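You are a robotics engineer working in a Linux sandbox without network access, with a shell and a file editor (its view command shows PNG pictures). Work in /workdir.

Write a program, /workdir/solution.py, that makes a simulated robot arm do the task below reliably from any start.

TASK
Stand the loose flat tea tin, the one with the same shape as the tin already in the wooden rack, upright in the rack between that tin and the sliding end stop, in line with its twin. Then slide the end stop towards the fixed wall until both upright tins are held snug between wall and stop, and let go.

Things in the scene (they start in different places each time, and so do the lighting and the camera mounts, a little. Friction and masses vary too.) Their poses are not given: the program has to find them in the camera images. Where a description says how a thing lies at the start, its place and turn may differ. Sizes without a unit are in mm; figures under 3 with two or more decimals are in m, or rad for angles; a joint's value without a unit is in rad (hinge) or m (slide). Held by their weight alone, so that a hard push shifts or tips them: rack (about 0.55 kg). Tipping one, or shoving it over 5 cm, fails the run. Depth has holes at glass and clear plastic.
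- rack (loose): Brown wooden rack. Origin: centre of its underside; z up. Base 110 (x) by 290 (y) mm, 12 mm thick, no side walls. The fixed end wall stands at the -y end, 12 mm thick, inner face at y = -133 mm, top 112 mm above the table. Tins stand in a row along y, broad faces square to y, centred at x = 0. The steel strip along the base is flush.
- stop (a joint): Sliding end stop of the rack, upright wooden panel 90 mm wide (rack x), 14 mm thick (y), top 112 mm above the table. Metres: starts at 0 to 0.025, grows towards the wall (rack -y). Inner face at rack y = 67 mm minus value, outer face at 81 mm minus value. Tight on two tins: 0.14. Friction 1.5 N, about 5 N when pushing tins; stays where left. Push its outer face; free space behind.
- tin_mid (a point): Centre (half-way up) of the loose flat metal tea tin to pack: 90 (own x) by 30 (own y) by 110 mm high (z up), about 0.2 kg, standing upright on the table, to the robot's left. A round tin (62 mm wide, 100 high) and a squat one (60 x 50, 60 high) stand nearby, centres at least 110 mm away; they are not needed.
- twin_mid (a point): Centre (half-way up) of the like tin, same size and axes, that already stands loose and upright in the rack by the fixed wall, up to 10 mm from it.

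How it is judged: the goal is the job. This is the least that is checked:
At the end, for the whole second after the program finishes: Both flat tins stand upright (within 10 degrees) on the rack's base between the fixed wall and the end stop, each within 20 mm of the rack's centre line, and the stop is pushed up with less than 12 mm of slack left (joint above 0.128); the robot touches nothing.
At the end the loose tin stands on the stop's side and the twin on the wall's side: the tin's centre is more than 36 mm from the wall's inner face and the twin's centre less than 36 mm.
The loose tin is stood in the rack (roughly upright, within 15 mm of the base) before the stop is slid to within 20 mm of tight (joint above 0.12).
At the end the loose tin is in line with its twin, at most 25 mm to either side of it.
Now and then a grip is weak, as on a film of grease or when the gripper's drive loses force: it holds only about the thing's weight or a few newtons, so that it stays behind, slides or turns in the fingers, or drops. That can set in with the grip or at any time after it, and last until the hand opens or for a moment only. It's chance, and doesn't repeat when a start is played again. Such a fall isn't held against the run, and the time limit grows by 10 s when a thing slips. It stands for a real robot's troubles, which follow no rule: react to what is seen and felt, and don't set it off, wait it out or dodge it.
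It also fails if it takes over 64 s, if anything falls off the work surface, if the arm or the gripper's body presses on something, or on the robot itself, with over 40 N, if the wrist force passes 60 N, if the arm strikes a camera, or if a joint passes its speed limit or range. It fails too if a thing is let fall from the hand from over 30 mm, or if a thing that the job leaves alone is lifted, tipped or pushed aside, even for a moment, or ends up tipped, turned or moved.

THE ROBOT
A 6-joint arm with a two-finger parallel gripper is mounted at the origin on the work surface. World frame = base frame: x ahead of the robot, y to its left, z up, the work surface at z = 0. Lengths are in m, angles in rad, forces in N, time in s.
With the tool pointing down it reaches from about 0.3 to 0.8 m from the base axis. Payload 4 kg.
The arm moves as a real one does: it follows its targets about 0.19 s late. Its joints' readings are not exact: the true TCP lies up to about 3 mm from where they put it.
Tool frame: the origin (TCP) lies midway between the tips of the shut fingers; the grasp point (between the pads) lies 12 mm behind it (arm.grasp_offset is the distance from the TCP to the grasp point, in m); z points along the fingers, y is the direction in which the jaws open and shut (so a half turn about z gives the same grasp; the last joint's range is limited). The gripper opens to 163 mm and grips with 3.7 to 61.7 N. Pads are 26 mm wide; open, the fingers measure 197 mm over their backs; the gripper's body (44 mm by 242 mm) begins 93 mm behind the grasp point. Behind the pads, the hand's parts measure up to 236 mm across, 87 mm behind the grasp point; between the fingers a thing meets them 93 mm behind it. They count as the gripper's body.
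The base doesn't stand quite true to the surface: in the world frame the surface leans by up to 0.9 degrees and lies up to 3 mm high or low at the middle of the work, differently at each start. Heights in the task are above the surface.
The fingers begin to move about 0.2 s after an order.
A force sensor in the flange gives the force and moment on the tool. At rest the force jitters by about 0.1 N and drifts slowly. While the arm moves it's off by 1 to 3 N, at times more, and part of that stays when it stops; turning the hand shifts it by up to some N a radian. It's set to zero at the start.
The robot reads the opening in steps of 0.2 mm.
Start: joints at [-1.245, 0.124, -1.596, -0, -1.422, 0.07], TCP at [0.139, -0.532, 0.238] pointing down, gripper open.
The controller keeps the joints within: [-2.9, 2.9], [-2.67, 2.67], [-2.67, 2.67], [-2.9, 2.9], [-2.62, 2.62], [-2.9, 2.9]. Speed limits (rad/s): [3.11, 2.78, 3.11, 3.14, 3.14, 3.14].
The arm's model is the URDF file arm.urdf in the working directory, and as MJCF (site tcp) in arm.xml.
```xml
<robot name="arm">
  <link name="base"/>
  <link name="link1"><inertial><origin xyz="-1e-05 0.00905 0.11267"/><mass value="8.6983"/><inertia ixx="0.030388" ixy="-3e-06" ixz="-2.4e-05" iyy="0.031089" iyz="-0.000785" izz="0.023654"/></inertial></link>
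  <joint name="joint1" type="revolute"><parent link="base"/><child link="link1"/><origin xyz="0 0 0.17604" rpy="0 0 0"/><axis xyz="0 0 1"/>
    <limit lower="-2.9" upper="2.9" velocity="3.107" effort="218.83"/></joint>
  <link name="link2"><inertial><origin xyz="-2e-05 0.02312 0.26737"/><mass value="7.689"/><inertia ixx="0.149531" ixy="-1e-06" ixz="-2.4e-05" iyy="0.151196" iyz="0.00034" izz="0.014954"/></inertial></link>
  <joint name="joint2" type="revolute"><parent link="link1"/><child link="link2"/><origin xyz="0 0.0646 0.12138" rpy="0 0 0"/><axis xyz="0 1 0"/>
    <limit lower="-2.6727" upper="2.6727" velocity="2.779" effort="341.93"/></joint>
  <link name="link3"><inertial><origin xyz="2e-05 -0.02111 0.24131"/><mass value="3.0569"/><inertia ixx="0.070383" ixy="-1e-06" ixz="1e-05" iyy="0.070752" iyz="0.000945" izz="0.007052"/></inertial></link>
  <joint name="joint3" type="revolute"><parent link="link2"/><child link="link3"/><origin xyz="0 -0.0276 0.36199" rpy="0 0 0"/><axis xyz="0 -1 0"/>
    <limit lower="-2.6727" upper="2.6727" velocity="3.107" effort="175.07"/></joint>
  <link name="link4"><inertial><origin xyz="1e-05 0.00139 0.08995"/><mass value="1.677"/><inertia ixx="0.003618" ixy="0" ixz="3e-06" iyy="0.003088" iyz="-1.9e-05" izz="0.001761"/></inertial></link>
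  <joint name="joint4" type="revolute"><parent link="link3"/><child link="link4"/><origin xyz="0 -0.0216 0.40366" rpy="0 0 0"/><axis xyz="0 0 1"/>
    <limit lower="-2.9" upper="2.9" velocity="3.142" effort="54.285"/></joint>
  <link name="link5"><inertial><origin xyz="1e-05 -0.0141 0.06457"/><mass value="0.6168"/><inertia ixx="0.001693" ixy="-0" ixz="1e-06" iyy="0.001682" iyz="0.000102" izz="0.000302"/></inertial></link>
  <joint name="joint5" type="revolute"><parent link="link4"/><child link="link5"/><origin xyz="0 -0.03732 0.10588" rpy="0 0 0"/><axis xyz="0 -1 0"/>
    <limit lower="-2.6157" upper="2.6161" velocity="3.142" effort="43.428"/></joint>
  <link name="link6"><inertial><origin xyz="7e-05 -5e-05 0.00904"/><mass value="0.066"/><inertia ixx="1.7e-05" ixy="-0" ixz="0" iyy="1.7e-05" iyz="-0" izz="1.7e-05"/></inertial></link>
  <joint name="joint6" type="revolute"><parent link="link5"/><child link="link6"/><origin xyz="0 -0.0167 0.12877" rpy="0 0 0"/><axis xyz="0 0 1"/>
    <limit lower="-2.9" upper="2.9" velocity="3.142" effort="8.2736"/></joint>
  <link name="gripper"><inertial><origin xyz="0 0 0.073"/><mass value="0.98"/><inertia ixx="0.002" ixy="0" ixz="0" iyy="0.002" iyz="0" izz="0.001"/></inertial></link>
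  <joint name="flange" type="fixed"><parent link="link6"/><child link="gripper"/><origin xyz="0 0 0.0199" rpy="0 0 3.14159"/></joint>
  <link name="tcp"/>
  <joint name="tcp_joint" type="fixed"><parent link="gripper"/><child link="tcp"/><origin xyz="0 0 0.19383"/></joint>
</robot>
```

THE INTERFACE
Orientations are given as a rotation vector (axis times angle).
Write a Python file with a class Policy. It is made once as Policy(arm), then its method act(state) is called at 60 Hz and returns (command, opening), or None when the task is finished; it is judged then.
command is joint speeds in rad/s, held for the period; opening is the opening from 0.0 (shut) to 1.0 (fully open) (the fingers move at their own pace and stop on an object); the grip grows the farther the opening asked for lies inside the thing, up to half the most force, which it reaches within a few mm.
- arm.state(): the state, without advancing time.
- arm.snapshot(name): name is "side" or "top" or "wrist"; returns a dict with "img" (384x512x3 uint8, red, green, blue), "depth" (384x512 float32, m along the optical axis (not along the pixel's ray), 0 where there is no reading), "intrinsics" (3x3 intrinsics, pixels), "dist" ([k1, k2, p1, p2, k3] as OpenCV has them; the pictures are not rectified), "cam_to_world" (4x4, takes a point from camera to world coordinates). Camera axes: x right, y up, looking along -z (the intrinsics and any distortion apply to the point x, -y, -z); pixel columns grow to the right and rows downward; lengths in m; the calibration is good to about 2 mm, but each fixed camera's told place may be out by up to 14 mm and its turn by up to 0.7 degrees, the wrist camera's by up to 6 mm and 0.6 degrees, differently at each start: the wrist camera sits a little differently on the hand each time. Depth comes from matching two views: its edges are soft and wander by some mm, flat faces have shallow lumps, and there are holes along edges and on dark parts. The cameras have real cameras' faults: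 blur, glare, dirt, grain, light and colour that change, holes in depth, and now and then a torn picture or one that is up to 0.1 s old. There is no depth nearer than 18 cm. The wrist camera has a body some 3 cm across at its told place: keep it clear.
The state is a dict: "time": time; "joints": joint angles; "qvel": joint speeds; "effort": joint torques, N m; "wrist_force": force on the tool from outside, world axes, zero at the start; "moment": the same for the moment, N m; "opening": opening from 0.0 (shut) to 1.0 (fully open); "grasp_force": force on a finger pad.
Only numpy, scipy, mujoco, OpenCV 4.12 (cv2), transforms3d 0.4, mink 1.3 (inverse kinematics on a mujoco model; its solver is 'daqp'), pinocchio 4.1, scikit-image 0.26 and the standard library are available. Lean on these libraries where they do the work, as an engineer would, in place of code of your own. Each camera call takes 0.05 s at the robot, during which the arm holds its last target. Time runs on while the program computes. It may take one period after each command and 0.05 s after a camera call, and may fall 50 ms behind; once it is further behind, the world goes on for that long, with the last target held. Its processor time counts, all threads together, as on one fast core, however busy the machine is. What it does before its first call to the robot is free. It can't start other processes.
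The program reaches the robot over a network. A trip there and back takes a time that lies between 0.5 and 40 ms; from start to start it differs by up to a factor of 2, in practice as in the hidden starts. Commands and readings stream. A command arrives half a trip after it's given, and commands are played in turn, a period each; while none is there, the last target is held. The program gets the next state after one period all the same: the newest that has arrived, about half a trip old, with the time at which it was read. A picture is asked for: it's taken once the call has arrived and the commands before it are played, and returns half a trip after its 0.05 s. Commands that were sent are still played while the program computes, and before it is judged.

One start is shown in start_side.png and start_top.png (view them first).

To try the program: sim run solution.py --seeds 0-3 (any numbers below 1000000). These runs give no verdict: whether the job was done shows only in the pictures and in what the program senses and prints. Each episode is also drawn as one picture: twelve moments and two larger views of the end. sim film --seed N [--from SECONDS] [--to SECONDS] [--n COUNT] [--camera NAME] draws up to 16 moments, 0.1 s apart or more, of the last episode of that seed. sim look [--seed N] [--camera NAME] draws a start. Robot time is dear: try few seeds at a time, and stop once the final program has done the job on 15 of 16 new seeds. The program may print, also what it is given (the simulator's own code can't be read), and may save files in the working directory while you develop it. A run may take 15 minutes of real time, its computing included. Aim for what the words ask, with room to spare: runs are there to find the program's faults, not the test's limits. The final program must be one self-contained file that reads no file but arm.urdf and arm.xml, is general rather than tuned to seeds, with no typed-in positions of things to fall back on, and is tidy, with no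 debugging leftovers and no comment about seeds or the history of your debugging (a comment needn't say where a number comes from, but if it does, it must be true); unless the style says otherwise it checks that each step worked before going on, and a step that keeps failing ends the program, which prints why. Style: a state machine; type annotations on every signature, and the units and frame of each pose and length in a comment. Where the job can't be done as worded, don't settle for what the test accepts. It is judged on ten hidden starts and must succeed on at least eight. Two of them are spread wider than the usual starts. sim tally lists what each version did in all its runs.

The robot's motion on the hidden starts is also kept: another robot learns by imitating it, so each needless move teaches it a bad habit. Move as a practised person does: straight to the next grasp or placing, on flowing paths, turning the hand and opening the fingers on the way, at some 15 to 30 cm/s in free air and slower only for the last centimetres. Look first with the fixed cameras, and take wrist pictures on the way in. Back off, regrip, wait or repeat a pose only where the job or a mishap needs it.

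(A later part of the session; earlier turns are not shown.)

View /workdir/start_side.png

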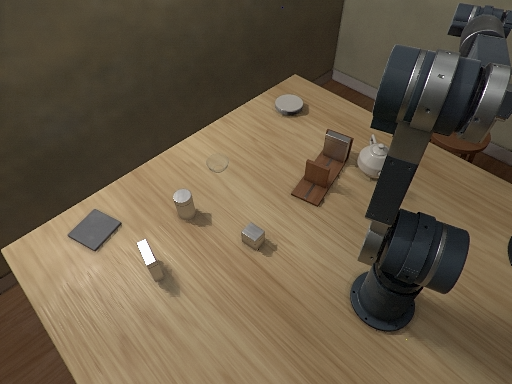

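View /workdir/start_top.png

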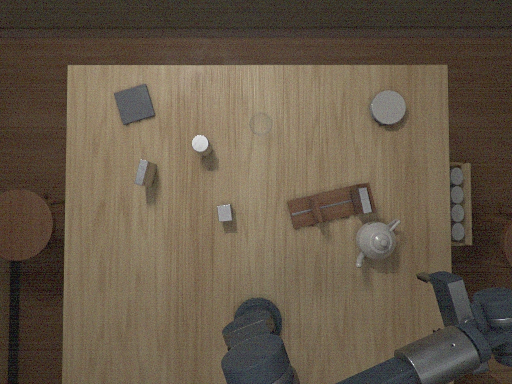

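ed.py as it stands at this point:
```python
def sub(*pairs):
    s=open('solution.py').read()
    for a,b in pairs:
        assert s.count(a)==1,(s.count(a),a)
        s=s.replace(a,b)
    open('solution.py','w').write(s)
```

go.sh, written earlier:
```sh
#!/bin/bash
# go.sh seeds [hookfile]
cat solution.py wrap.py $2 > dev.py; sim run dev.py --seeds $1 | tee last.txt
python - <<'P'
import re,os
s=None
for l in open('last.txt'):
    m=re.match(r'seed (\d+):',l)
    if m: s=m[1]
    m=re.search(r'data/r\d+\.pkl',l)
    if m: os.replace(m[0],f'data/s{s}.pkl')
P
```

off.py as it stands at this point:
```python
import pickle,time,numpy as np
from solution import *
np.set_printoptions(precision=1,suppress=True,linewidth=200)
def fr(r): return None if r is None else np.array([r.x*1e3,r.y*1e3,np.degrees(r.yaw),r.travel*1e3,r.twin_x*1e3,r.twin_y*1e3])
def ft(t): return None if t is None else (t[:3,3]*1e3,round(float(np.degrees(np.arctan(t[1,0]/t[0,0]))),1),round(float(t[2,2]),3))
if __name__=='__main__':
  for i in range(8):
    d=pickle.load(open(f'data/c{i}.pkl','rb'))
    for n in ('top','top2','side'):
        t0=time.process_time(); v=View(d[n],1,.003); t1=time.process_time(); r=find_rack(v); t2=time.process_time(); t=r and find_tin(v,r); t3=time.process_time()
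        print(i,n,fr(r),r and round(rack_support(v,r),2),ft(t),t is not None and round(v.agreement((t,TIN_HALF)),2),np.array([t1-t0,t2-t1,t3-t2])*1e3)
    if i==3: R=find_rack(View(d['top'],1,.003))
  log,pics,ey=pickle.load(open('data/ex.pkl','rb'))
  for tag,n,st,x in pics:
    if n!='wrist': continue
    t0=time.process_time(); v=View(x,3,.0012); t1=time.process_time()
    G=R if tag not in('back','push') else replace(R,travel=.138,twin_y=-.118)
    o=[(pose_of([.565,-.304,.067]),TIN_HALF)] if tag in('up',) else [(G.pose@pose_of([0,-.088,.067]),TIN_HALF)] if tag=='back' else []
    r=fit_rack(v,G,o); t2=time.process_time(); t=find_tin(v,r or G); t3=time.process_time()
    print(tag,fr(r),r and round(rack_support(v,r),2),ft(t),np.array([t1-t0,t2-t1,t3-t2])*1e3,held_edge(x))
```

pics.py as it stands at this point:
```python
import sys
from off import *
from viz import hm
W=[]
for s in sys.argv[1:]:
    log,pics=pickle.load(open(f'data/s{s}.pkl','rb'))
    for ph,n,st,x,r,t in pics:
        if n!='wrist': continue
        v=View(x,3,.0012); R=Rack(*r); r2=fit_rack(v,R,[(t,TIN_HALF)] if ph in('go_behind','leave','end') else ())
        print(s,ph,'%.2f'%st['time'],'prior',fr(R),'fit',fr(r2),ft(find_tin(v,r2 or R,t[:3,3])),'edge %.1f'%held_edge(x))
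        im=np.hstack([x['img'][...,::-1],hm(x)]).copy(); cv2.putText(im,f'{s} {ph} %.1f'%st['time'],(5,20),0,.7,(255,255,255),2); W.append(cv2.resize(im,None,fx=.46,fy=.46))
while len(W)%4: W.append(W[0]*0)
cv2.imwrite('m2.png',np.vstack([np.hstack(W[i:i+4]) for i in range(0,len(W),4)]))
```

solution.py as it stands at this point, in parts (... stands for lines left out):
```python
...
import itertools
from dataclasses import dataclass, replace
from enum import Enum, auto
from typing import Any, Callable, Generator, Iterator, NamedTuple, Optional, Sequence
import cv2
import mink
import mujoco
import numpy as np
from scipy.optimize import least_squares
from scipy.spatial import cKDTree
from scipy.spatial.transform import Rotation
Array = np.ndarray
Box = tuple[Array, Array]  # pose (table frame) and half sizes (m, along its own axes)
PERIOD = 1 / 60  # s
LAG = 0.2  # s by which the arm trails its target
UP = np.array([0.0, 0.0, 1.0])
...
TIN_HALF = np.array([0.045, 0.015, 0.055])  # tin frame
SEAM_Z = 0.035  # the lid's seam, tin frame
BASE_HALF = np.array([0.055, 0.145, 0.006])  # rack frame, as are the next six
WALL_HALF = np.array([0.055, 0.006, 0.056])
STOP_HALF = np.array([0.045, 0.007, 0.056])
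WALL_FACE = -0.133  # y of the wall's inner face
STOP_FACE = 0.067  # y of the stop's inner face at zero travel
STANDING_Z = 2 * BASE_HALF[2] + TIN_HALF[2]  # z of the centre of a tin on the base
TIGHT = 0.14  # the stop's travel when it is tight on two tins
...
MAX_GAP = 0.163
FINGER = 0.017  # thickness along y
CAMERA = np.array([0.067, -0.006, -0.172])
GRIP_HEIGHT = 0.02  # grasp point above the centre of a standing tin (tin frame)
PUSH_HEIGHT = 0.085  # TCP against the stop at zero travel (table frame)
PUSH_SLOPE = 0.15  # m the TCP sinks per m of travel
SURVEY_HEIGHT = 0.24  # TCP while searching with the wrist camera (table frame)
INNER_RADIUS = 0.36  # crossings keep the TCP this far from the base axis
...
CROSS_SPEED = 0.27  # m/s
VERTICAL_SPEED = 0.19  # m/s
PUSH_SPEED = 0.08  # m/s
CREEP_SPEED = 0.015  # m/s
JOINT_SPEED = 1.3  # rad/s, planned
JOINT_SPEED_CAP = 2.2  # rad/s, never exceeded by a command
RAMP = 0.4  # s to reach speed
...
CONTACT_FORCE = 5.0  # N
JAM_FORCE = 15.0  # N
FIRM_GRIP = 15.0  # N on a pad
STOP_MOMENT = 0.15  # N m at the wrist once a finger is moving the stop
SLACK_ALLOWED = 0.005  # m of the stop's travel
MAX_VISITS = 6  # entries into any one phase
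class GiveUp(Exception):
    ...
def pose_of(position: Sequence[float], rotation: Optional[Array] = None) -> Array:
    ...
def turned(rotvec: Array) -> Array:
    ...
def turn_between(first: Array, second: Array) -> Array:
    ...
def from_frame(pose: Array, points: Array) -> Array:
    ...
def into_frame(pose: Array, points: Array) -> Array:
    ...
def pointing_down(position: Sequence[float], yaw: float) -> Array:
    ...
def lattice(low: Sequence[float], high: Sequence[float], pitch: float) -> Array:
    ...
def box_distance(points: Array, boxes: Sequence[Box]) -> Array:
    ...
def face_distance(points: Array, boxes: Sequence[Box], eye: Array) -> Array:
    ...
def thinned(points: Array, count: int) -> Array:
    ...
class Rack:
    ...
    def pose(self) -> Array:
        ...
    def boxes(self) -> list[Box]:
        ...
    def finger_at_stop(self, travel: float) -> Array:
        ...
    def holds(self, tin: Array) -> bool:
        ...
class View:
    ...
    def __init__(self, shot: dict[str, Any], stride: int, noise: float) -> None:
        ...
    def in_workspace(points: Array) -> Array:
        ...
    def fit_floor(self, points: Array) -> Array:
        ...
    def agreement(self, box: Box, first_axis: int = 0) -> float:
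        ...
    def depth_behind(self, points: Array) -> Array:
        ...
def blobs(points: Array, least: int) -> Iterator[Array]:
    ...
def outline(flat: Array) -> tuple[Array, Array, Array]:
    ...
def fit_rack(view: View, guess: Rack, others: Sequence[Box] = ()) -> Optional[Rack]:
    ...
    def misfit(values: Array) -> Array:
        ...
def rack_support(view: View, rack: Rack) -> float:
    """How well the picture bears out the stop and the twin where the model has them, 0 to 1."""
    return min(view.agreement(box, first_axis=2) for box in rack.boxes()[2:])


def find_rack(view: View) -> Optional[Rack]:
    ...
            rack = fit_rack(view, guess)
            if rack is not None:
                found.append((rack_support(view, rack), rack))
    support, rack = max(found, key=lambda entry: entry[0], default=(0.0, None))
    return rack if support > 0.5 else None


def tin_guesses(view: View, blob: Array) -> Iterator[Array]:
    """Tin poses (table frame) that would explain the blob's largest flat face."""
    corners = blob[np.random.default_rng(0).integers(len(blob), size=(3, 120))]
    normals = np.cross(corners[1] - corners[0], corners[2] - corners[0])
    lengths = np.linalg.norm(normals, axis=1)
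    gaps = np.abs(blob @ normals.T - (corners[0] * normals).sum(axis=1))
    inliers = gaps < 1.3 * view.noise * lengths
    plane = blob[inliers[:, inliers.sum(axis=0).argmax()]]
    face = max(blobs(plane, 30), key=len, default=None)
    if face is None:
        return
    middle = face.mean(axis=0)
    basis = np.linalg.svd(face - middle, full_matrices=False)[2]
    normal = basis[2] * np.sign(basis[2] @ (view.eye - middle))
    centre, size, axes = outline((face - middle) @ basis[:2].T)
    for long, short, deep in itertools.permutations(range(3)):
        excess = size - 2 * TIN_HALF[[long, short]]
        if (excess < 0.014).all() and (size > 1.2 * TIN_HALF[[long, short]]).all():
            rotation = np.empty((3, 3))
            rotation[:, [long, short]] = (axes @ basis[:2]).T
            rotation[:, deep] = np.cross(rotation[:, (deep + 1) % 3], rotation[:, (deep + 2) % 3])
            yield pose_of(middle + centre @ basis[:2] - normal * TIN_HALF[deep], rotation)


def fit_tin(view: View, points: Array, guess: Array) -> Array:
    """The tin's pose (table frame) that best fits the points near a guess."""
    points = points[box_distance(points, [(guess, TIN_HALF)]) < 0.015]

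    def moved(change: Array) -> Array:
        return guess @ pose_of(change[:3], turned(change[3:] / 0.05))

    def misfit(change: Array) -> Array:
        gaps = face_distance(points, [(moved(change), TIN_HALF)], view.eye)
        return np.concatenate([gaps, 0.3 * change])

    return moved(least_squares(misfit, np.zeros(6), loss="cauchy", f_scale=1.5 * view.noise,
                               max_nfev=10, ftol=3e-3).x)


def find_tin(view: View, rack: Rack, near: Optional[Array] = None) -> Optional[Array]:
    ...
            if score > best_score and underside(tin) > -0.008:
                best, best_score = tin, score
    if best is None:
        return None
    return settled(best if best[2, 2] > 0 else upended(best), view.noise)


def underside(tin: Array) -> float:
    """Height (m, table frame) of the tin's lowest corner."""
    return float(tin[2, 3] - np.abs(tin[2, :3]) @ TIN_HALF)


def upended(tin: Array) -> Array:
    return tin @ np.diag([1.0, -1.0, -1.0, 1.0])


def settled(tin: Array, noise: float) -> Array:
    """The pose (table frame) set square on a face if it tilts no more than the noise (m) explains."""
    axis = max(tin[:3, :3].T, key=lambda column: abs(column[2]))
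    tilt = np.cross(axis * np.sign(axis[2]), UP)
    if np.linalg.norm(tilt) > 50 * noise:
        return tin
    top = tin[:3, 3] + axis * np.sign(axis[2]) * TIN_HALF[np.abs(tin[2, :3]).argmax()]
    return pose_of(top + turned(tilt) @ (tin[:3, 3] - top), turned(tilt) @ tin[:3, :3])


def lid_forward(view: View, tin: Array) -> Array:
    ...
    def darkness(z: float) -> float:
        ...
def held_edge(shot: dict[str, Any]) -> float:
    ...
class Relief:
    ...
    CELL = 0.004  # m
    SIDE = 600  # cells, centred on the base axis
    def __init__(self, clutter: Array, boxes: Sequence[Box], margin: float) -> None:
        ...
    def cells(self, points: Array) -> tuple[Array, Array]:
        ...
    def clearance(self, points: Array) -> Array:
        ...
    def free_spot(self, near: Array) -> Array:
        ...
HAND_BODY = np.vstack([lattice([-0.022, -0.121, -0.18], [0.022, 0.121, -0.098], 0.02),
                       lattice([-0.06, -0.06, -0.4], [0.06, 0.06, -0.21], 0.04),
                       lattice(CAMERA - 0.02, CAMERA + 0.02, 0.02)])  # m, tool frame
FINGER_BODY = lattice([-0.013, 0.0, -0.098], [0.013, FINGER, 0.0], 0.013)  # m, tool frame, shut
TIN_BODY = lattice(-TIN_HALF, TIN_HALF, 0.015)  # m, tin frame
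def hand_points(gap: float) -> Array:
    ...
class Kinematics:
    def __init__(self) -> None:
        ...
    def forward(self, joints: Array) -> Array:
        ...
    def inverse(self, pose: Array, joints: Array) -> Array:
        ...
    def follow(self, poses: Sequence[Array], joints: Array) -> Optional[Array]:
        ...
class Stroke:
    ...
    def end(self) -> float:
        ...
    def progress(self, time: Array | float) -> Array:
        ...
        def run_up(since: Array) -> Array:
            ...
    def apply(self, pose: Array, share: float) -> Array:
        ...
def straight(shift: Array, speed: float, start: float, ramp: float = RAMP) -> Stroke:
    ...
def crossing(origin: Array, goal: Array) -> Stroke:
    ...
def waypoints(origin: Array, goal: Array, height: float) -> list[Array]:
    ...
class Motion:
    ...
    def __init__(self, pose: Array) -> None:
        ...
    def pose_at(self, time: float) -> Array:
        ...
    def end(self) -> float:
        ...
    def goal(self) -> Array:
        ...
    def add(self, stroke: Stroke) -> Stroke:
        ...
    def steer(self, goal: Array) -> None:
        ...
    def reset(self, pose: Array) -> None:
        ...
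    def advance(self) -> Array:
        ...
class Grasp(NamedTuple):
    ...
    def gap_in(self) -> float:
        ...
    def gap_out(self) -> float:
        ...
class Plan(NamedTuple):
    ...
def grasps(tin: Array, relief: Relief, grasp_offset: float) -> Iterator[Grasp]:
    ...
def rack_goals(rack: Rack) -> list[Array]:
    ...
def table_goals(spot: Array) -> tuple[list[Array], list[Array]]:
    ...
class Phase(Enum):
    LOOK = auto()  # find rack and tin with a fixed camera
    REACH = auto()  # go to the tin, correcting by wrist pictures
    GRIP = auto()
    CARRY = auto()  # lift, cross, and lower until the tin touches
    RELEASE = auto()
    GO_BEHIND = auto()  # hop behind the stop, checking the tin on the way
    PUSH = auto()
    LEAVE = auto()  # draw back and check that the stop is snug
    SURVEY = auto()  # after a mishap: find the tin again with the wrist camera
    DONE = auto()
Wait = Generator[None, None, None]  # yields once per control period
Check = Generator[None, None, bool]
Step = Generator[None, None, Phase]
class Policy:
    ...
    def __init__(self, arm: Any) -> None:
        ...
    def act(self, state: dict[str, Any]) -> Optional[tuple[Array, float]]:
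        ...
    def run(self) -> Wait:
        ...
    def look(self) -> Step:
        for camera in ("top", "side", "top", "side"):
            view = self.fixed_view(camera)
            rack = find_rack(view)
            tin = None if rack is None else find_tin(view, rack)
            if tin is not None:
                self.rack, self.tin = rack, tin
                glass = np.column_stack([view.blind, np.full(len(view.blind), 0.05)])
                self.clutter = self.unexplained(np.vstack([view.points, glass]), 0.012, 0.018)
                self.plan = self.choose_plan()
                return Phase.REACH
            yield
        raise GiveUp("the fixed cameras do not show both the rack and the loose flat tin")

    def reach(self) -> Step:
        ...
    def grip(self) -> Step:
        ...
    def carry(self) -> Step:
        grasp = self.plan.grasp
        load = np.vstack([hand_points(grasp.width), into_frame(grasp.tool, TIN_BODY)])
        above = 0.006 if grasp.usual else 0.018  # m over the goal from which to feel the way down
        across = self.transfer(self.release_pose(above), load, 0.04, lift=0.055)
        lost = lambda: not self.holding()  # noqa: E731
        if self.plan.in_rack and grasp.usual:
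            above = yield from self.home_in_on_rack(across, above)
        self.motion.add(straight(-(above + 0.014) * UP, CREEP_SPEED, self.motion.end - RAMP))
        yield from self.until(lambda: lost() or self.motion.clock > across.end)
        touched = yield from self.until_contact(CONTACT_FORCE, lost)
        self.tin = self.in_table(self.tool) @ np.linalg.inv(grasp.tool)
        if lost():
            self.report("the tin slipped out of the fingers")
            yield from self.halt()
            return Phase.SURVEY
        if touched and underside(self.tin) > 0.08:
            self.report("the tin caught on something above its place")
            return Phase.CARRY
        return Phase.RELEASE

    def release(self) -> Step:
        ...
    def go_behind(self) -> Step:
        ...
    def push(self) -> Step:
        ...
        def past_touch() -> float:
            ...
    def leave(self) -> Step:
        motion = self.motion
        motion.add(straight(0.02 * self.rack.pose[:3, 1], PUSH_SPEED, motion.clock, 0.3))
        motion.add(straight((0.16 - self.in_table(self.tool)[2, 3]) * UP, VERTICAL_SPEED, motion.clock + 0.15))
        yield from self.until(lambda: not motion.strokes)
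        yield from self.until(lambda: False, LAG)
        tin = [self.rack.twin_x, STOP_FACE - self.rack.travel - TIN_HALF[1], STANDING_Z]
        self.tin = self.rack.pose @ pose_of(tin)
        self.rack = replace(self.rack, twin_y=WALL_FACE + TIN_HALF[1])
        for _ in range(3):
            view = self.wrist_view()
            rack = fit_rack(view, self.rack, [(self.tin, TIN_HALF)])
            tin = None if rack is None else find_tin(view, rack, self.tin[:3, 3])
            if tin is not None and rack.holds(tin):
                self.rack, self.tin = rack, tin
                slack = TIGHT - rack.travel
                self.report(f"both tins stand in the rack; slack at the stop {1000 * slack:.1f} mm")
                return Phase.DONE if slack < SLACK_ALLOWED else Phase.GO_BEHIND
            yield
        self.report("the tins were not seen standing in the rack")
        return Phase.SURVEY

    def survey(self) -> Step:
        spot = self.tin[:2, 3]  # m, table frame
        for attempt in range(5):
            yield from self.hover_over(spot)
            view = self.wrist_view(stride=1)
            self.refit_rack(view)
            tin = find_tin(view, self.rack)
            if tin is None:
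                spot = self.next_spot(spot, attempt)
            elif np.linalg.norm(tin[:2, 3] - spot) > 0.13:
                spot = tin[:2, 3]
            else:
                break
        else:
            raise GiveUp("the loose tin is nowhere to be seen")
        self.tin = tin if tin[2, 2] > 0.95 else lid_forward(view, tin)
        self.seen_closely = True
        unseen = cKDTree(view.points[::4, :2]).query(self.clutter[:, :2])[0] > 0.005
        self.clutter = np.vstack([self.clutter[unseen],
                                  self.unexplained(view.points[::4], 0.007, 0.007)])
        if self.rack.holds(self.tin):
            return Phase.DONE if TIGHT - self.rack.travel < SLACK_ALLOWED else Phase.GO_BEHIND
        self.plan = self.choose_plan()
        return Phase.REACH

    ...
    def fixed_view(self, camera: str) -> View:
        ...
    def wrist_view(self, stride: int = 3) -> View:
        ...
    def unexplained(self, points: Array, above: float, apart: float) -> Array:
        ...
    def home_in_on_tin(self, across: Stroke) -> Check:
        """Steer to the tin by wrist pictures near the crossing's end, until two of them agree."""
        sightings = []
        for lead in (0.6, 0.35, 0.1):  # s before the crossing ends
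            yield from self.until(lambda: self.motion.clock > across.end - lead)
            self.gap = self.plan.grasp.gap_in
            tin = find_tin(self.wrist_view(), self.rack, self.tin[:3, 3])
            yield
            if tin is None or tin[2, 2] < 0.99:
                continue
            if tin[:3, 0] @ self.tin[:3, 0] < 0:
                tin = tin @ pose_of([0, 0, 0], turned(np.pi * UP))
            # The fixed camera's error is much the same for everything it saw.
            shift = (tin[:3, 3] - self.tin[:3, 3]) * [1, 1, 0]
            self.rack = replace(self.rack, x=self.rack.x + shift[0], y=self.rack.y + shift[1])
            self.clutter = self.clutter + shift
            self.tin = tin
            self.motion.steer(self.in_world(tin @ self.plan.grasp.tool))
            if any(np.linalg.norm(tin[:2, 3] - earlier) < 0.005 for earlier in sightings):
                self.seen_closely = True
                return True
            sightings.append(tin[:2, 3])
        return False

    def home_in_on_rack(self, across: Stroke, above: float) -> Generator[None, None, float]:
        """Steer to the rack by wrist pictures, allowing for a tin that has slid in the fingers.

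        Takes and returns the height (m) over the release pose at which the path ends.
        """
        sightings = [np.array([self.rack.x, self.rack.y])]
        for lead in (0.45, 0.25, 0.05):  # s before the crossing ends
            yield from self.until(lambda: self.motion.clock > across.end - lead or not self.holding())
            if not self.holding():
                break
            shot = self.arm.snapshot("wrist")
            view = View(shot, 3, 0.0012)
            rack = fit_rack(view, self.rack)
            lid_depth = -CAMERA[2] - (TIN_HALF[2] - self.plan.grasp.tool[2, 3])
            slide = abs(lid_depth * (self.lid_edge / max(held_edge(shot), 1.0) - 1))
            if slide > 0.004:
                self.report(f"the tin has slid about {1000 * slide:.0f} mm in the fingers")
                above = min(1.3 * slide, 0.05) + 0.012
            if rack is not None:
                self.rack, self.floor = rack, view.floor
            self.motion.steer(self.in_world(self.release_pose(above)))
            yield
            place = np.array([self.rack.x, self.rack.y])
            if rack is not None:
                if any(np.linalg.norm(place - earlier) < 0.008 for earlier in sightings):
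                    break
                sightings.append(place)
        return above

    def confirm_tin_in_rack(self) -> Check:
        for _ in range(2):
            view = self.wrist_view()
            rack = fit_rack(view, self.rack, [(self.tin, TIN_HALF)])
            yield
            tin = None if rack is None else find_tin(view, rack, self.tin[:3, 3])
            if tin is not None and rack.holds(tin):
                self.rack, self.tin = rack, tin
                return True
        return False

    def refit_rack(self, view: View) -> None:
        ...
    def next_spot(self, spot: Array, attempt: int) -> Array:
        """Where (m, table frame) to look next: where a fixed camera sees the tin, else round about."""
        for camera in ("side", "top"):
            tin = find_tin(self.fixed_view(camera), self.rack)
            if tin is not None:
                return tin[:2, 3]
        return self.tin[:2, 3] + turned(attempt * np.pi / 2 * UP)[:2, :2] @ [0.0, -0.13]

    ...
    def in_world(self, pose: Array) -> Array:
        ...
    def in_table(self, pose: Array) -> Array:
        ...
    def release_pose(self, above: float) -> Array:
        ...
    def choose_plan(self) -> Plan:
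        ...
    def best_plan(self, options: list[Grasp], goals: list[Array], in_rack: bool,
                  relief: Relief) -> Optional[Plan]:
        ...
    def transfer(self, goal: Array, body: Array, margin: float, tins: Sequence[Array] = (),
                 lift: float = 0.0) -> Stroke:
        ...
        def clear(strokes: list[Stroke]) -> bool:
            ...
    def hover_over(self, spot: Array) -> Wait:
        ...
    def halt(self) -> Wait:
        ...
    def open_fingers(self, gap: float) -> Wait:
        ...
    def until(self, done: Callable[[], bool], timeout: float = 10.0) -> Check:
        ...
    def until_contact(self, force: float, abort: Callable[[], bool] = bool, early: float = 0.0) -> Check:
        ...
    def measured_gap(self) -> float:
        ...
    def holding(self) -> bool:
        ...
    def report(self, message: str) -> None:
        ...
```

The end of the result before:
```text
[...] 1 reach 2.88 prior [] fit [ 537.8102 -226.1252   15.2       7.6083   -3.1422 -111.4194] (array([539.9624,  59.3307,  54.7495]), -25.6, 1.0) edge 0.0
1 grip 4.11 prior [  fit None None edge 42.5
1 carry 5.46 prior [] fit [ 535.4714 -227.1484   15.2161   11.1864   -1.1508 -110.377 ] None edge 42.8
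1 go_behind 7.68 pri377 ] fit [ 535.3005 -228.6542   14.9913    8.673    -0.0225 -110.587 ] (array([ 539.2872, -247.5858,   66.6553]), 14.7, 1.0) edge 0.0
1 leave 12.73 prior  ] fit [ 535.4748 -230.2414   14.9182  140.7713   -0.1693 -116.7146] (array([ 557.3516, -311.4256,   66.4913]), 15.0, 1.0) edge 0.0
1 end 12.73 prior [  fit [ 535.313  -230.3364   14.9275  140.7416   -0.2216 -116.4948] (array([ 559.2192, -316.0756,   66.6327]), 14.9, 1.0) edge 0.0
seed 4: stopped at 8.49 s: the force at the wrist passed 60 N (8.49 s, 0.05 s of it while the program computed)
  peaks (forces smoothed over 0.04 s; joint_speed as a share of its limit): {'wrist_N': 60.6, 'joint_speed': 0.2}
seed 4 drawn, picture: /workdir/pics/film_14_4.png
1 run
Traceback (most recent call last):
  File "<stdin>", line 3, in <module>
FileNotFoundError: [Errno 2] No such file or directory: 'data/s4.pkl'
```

```bash
cd /workdir; python - <<'E'
from ed import sub
s=open('solution.py').read()
a=s.index('def fit_tin('); b=s.index('def underside(')
sub((s[a:b],'''def fit_tin(view: View, points: Array, guess: Array, standing: bool) -> Array:
    """The tin's pose (table frame) that best fits the points near a guess."""
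    points = points[box_distance(points, [(guess, TIN_HALF)]) < 0.015]
    freedom = np.array([not standing, not standing, True]) / 0.05  # rad per m of the last three unknowns

    def moved(change: Array) -> Array:
        return guess @ pose_of(change[:3], turned(change[3:] * freedom))

    def misfit(change: Array) -> Array:
        gaps = face_distance(points, [(moved(change), TIN_HALF)], view.eye)
        return np.concatenate([gaps, 0.5 * change])

    return moved(least_squares(misfit, np.zeros(6), loss="cauchy", f_scale=1.5 * view.noise,
                               max_nfev=10, ftol=3e-3).x)


def find_tin(view: View, rack: Rack, standing: bool, near: Optional[Array] = None) -> Optional[Array]:
    """Pose (table frame) of the loose tin, with z upwards rather than down.

    It is looked for `standing` or else lying any way; with `near` (m, table frame), only there.
    """
    points = view.points[view.points[:, 2] > 0.005 + 2 * view.noise]
    if near is not None:
        points = points[np.linalg.norm(points[:, :2] - near[:2], axis=1) < 0.085]
    points = points[box_distance(points, rack.boxes()) > 0.002 + 2 * view.noise]
    best, best_score = None, 0.55
    for blob in blobs(points, 50):
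        blob = thinned(blob, 600)
        for guess in (standing_guesses if standing else fallen_guesses)(view, blob):
            if not -0.015 < underside(guess) < 0.13:
                continue
            tin = fit_tin(view, blob, guess, standing)
            gaps = box_distance(blob, [(tin, TIN_HALF)])
            snug = np.sum(np.abs(gaps) < 2.5 * view.noise) / max(np.sum(gaps < 0.02), 1)
            score = snug * view.agreement((tin, TIN_HALF))
            if score > best_score and underside(tin) > -0.007:
                best, best_score = tin, score
    if best is None:
        return None
    return settled(best if best[2, 2] > 0 else upended(best))


'''),
('''def tin_guesses(view: View, blob: Array) -> Iterator[Array]:''','''def standing_guesses(view: View, blob: Array) -> Iterator[Array]:
    """Upright tin poses (table frame) that would explain the blob's highest points as the lid."""
    for support in (0.0, 2 * BASE_HALF[2]):
        top = blob[np.abs(blob[:, 2] - support - 2 * TIN_HALF[2]) < 0.002 + 2 * view.noise]
        for lid in blobs(top, 30):
            centre, size, axes = outline(lid[:, :2])
            if 0.05 < size[0] < 0.104 and 0.016 < size[1] < 0.044:
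                yaw = np.arctan2(axes[0, 1], axes[0, 0])
                yield pose_of([*centre, support + TIN_HALF[2]], turned(yaw * UP))


def fallen_guesses(view: View, blob: Array) -> Iterator[Array]:'''),
('''def settled(tin: Array, noise: float) -> Array:
    """The pose (table frame) set square on a face if it tilts no more than the noise (m) explains."""''','''def settled(tin: Array) -> Array:
    """The pose (table frame) set square on a face if it is within the fit's error of that."""'''),
("> 50 * noise:","> 0.05:"),
('''"""How well the picture bears out the stop and the twin where the model has them, 0 to 1."""
    return min(view.agreement(box, first_axis=2) for box in rack.boxes()[2:])''','''"""How well the picture bears out the tops of the base and the twin, 0 to 1."""
    base, _, _, twin = rack.boxes()
    return min(view.agreement(box, first_axis=2) for box in (base, twin))'''),
("tin = None if rack is None else find_tin(view, rack)","tin = None if rack is None else find_tin(view, rack, True)"),
("""            tin = None if rack is None else find_tin(view, rack, self.tin[:3, 3])
            if tin is not None and rack.holds(tin):
                self.rack, self.tin = rack, tin
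                slack""","""            tin = None if rack is None else find_tin(view, rack, True, self.tin[:3, 3])
            if tin is not None and rack.holds(tin):
                self.rack, self.tin = rack, tin
                slack"""),
("else find_tin(view, rack, self.tin[:3, 3])","else find_tin(view, rack, True, self.tin[:3, 3])"),
("            tin = find_tin(view, self.rack)\n","            tin = find_tin(view, self.rack, False)\n"),
("find_tin(self.wrist_view(), self.rack, self.tin[:3, 3])","find_tin(self.wrist_view(), self.rack, True, self.tin[:3, 3])"),
("if tin is None or tin[2, 2] < 0.99:","if tin is None:"),
("find_tin(self.fixed_view(camera), self.rack)","find_tin(self.fixed_view(camera), self.rack, False)"),
('''            slide = abs(lid_depth * (self.lid_edge / max(held_edge(shot), 1.0) - 1))
            if slide > 0.004:
                self.report(f"the tin has slid about {1000 * slide:.0f} mm in the fingers")
                above = min(1.3 * slide, 0.05) + 0.012''','''            slide = min(abs(lid_depth * (self.lid_edge / max(held_edge(shot), 1.0) - 1)), 0.05)
            above = max(above, 1.3 * slide + 0.005)
            if slide > 0.008:
                self.report(f"the tin has slid about {1000 * slide:.0f} mm in the fingers")'''),
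("above = 0.006 if grasp.usual else 0.018","above = 0.008 if grasp.usual else 0.02"),
)
E
sed -i 's/t=r and find_tin(v,r)/t=r and find_tin(v,r,True)/; s/find_tin(v,r or G)/find_tin(v,r or G,True)/' off.py; sed -i 's/find_tin(v,r2 or R,t\[:3,3\])/find_tin(v,r2 or R,ph!="survey",t[:3,3] if ph!="survey" else None)/; s/^W=\[\]/W=[];np.set_printoptions(precision=1)/' pics.py
OMP_NUM_THREADS=1 OPENBLAS_NUM_THREADS=1 python off.py | cut -c1-170; python pics.py 0 1 2 3| cut -c1-20,65-
```

```text
0 top [ 535.6 -174.3  -17.6   24.2    8.1 -111.8] 0.95 (array([617.5, 280.5,  54.3]), 50.5, 1.0) 0.88 [33.8 25.9 12.7]
0 top2 [ 536.5 -173.4  -16.9   23.7    6.6 -113.2] 0.95 (array([615.5, 281.5,  53.9]), 50.8, 1.0) 0.91 [29.  29.3 13.1]
0 side [ 525.8 -174.2  -17.3   19.6    5.1 -112.2] 0.95 (array([604.2, 280.2,  55.2]), 52.1, 1.0) 0.94 [28.4 24.8 14.5]
1 top [ 530.5 -207.2   16.3   11.2   -3.1 -111.4] 1.0 (array([534.8,  78.8,  54.6]), -19.6, 1.0) 0.82 [29.  27.9 16.5]
1 top2 [ 530.  -210.4   18.1    8.9   -5.3 -108.3] 1.0 (array([535.5,  78.8,  53.5]), -26.3, 1.0) 0.71 [28.4 36.9 18.1]
1 side [ 537.8 -233.    14.7    8.9    1.  -112.6] 0.94 (array([537.2,  49. ,  54.8]), -23.9, 1.0) 0.86 [28.1 24.6 12.1]
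2 top [ 624.6 -202.6  -14.7   17.2    4.5 -117.2] 0.94 (array([627.6, 177.8,  53.2]), -1.4, 1.0) 1.0 [26.7 20.6 12.4]
2 top2 [ 626.  -204.2  -14.2   17.2    0.7 -115.9] 0.98 (array([627.3, 179.1,  53.3]), 0.2, 1.0) 0.97 [29.7 27.5 10.9]
2 side [ 632.4 -190.3  -12.8   16.7   -2.1 -114.5] 0.98 (array([630.8, 189.7,  54.6]), -0.2, 1.0) 0.89 [27.6 27.3 20.7]
3 top [ 564.  -274.3    2.6    2.4   -1.4 -112.9] 1.0 (array([563.5, 289.9,  54.4]), 2.2, 1.0) 1.0 [28.1 24.7 18.5]
3 top2 [ 565.5 -272.6    3.6    4.5   -3.5 -113.9] 0.98 (array([563.2, 290.8,  53.9]), 1.9, 1.0) 0.94 [29.8 23.7 13.6]
3 side [ 565.5 -259.8    2.8    5.9   -3.5 -115.9] 0.93 (array([562.5, 298.1,  55.1]), 0.9, 1.0) 0.98 [29.8 28.3 13. ]
4 top [ 549.5 -243.9  -13.    19.2   -1.9 -110.5] 0.95 (array([631.2, 131.8,  52.5]), 1.9, 1.0) 0.94 [28.6 25.6 13.7]
4 top2 [ 548.1 -242.8  -13.2   20.2   -0.7 -112. ] 0.95 (array([630.9, 130.8,  53.5]), 1.3, 1.0) 0.98 [28.  24.4 15.6]
4 side [ 563.8 -243.9  -12.9   21.    -1.7 -116.4] 0.94 (array([636.4, 126.9,  55.4]), -1.7, 1.0) 0.88 [28.8 25.5 13.4]
5 top [ 495.   -90.2   -8.4    3.9    3.1 -113.6] 0.95 (array([483. , 421.5,  53.4]), -8.5, 1.0) 0.82 [28.3 52.5 15. ]
5 top2 [ 495.7  -89.3   -9.5    8.1    3.4 -115.9] 0.98 (array([484.2, 422. ,  53.3]), -7.7, 1.0) 0.91 [29.3 44.2 16.3]
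5 side [ 500.7  -85.4   -7.3    7.    -1.6 -116.5] 0.99 (array([476.2, 419. ,  56.2]), -8.9, 1.0) 0.85 [28.6 58.5 13.2]
6 top [ 518.3 -236.9   -5.6   25.3    0.1 -110.4] 0.93 (array([556.5,  86.5,  53.1]), -21.6, 1.0) 0.82 [30.2 25.4 13.8]
6 top2 [ 519.4 -237.5   -4.1   25.8    0.5 -109.4] 1.0 (array([561.3,  83.1,  53.9]), -19.3, 1.0) 0.83 [27.5 27.2 17.2]
6 side [ 521.6 -223.3   -5.4   25.2    5.4 -110.3] 0.94 (array([561.4,  99.6,  53. ]), -17.6, 1.0) 0.93 [27.4 26.5 19.4]
7 top [ 654.9 -132.1   -9.5   11.7    5.3 -116.3] 0.99 (array([546.5,  64.7,  55.1]), -36.6, 1.0) 0.86 [27.3 49.6 15. ]
7 top2 [ 654.6 -132.5   -9.8   10.6    6.7 -115.3] 0.98 (array([543.1,  63.9,  54.6]), -36.6, 1.0) 0.85 [27.6 50.4 13.8]
7 side [ 658.1 -122.2  -10.7    5.4    7.7 -115.6] 0.88 (array([540.6,  73.3,  51. ]), -35.5, 1.0) 0.91 [29.9 49.6 13.4]
fly None None None [5.6 1.5 3.9] 0.0
fly [ 560.4 -265.8    2.4    2.5   -1.4 -112.9] 0.0 None [ 5.6 19.3  9.3] 0.0
fly None None None [5.4 1.1 3.1] 0.0
fly None None None [5.2 1.2 1.6] 0.0
fly None None (array([558.4, 298. ,  54.9]), 0.8, 1.0) [5.5 1.  9.9] 0.0
fly None None (array([558.8, 298.9,  54.9]), 1.1, 1.0) [5.2 1.1 8.8] 0.0
above None None (array([556.7, 298.8,  54.9]), 0.7, 1.0) [ 5.   1.3 10.2] 0.0
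down None None None [5.3 1.  1.6] 58.5
grip None None None [5.5 0.8 2.4] 56.4
lift None None None [5.3 0.9 4.3] 56.3
carry [ 559.  -265.3    2.5    2.6   -0.7 -113.2] 0.0 None [ 5.3 22.   1.3] 56.8
touch [ 559.6 -265.8    2.5    2.5   -1.1 -113. ] 0.0 None [ 5.8 15.9  1.6] 57.0
open [ 559.4 -266.1    2.4    2.2   -0.6 -112.8] 0.0 None [ 5.2 17.3  1.4] 58.2
up [ 559.1 -265.7    2.4    2.4   -0.9 -113. ] 1.0 (array([ 563.3, -303.7,   66.9]), 3.4, 1.0) [ 5.4 22.1  7.7] 0.0
over [ 558.3 -250.3    3.6   18.1    0.5  -54. ] 0.91 None [ 5.6 22.3  1.9] 0.0
over [ 558.7 -264.     2.4    4.2   -1.4 -112.9] 0.0 None [ 5.5 19.   3.3] 0.0
push [ 562.6 -274.8    2.7  144.2   -0.5 -104.5] 0.0 None [ 5.2 16.   1.7] 0.0
back [ 561.8 -274.6    2.7  136.6   -0.5 -117.1] 1.0 (array([ 567.9, -359.5,   66.9]), 2.3, 1.0) [ 5.4 15.8  8.8] 0.0
0 reach 3.33 prior [it None (array([604.6, 272.6,  54.5]), 52.1, 1.0) edge 1.6
0 reach 3.63 prior [it None (array([604.2, 273.6,  54.6]), 54.5, 1.0) edge 0.0
0 grip 4.88 prior [ t None None edge 57.8
0 carry 6.92 prior [it [ 523.2 -176.5  -17.2   22.2    3.3 -112.6] None edge 58.2
0 go_behind 9.14 pri6] fit [ 524.2 -176.6  -16.9   21.1    2.7 -112.5] (array([ 515.2, -215.1,   66.5]), -16.6, 1.0) edge 0.0
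0 leave 14.06 prior fit [ 524.6 -178.5  -17.   140.5    2.8 -116.1] (array([ 501.1, -264.1,   66.5]), -16.7, 1.0) edge 0.0
0 end 14.06 prior [ t [ 524.2 -178.4  -16.9  140.4    2.7 -116.9] (array([ 500.8, -264. ,   66.5]), -16.6, 1.0) edge 0.0
1 reach 2.57 prior [it [ 535.1 -214.7   15.1   19.8   -3.1 -111.4] (array([541.4,  58.6,  54.7]), -25.6, 1.0) edge 0.0
1 reach 2.88 prior [it [ 537.8 -226.1   15.2    7.6   -3.1 -111.4] (array([540.1,  59.2,  54.7]), -25.7, 1.0) edge 0.0
1 grip 4.11 prior [ t None None edge 42.5
1 carry 5.46 prior [it [ 535.5 -227.1   15.2   11.2   -1.2 -110.4] None edge 42.8
1 go_behind 7.68 pri4] fit [ 535.3 -228.7   15.     8.7   -0.  -110.6] (array([ 539.3, -247.6,   66.7]), 14.5, 1.0) edge 0.0
1 leave 12.73 prior fit [ 535.5 -230.2   14.9  140.8   -0.2 -116.7] (array([ 558.7, -316.5,   66.6]), 15.0, 1.0) edge 0.0
1 end 12.73 prior [ t [ 535.3 -230.3   14.9  140.7   -0.2 -116.5] (array([ 558.9, -316.2,   66.6]), 14.9, 1.0) edge 0.0
2 reach 3.03 prior [it [ 605.8 -203.   -14.7   21.3    4.5 -117.2] (array([611.8, 171.6,  55. ]), -0.2, 1.0) edge 0.0
2 reach 3.34 prior [it [ 602.5 -209.3  -15.    14.6    4.5 -117.2] (array([610.9, 171.7,  55. ]), -0.1, 1.0) edge 0.0
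2 grip 4.49 prior [ t None None edge 55.4
2 carry 6.26 prior [it [ 606.8 -208.4  -15.5   15.7    1.5 -115.9] None edge 57.7
2 go_behind 9.02 pri9] fit [ 606.5 -207.3  -15.2   15.3    2.2 -115.7] (array([ 595.4, -251.2,   67. ]), -14.7, 1.0) edge 0.0
2 leave 14.03 prior fit [ 606.2 -210.9  -15.1  139.8    1.5 -116.4] (array([ 582.9, -295.8,   67.1]), -15.2, 1.0) edge 0.0
2 end 14.03 prior [ t [ 606.  -210.5  -15.2  139.9    2.7 -118.1] (array([ 583.3, -295.8,   67.1]), -15.0, 1.0) edge 0.0
3 reach 3.26 prior [it None (array([558.4, 297.8,  54.9]), 0.6, 1.0) edge 0.0
3 reach 3.57 prior [it None (array([556.9, 297.8,  55. ]), 0.4, 1.0) edge 0.0
3 grip 4.70 prior [ t None None edge 54.4
3 carry 7.25 prior [it [ 558.3 -265.9    2.7    4.7   -2.3 -112.8] None edge 54.1
3 go_behind 9.42 pri8] fit [ 558.5 -265.6    2.5    2.5   -0.6 -113.1] (array([ 558.8, -292.2,   66.9]), 3.0, 1.0) edge 0.0
3 leave 14.57 prior fit [ 559.7 -269.1    2.4  140.1   -1.2 -116. ] (array([ 563.3, -357.6,   66.8]), 1.7, 1.0) edge 0.0
3 end 14.57 prior [ t [ 558.9 -268.9    2.3  140.3   -0.  -117.3] (array([ 561.4, -357.3,   66.9]), 1.9, 1.0) edge 0.0
```

```bash
cd /workdir; ./go.sh 4-11 | grep -v drawn
```

```text
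seed 4: ran (15.03 s, 0.05 s of it while the program computed)
  peaks (forces smoothed over 0.04 s; joint_speed as a share of its limit): {'wrist_N': 28.35, 'joint_speed': 0.22}
  printed:
     13.6 s: both tins stand in the rack; slack at the stop 0.1 mm
    data/r889371006.pkl look@0.0 reach@0.0 grip@4.1 carry@4.6 release@8.0 go_behind@8.2 push@9.8 leave@12.3
seed 5: ran (16.31 s, 0.08 s of it while the program computed)
  peaks (forces smoothed over 0.04 s; joint_speed as a share of its limit): {'wrist_N': 33.88, 'joint_speed': 0.25}
  printed:
     14.9 s: both tins stand in the rack; slack at the stop 2.5 mm
    data/r890197433.pkl look@0.0 reach@0.0 grip@4.8 carry@5.3 release@9.1 go_behind@9.3 push@10.9 leave@13.6
seed 6: ran (14.29 s, 0.05 s of it while the program computed)
  peaks (forces smoothed over 0.04 s; joint_speed as a share of its limit): {'wrist_N': 31.13, 'joint_speed': 0.23}
  printed:
     12.9 s: both tins stand in the rack; slack at the stop 0.2 mm
    data/r889325888.pkl look@0.0 reach@0.0 grip@3.8 carry@4.2 release@7.4 go_behind@7.7 push@9.2 leave@11.6
seed 7: ran (14.19 s, 0.07 s of it while the program computed)
  peaks (forces smoothed over 0.04 s; joint_speed as a share of its limit): {'wrist_N': 17.61, 'joint_speed': 0.3}
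  printed:
     12.8 s: both tins stand in the rack; slack at the stop 0.1 mm
    data/r890373003.pkl look@0.0 reach@0.0 grip@3.7 carry@4.2 release@7.0 go_behind@7.2 push@8.9 leave@11.5
seed 8: ran (14.92 s, 0.05 s of it while the program computed)
  peaks (forces smoothed over 0.04 s; joint_speed as a share of its limit): {'wrist_N': 25.88, 'joint_speed': 0.22}
  printed:
     13.5 s: both tins stand in the rack; slack at the stop 0.0 mm
    data/r901272216.pkl look@0.0 reach@0.0 grip@4.4 carry@4.8 release@8.0 go_behind@8.2 push@9.8 leave@12.3
seed 9: ran (16.91 s)
  peaks (forces smoothed over 0.04 s; joint_speed as a share of its limit): {'wrist_N': 20.15, 'joint_speed': 0.41}
  printed:
       survey tin [ 524. -214.   67.] z [ 0. -0.  1.] y [ 0.15 -0.99 -0.  ] travel 0.018 plan True [[-1.0, -0.0, -0.0], [0.0, 0.0, -1.0], [0.0, 0.0, 0.008]]
     15.5 s: both tins stand in the rack; slack at the stop -0.2 mm
    data/r901305727.pkl look@0.0 reach@0.0 grip@4.2 carry@4.5 release@8.5 survey@8.8 go_behind@10.6 push@11.7 leave@14.2
seed 10: ran (15.22 s)
  peaks (forces smoothed over 0.04 s; joint_speed as a share of its limit): {'wrist_N': 21.66, 'joint_speed': 0.24}
  printed:
     13.8 s: both tins stand in the rack; slack at the stop -0.2 mm
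    data/r902608409.pkl look@0.0 reach@0.0 grip@4.1 carry@4.5 release@8.1 go_behind@8.4 push@10.0 leave@12.5
seed 11: ran (16.09 s, 0.05 s of it while the program computed)
  peaks (forces smoothed over 0.04 s; joint_speed as a share of its limit): {'wrist_N': 29.96, 'joint_speed': 0.24}
  printed:
     14.7 s: both tins stand in the rack; slack at the stop -0.0 mm
    data/r902992618.pkl look@0.0 reach@0.0 grip@4.3 carry@4.8 release@8.8 go_behind@9.1 push@10.7 leave@13.4
8 run
```

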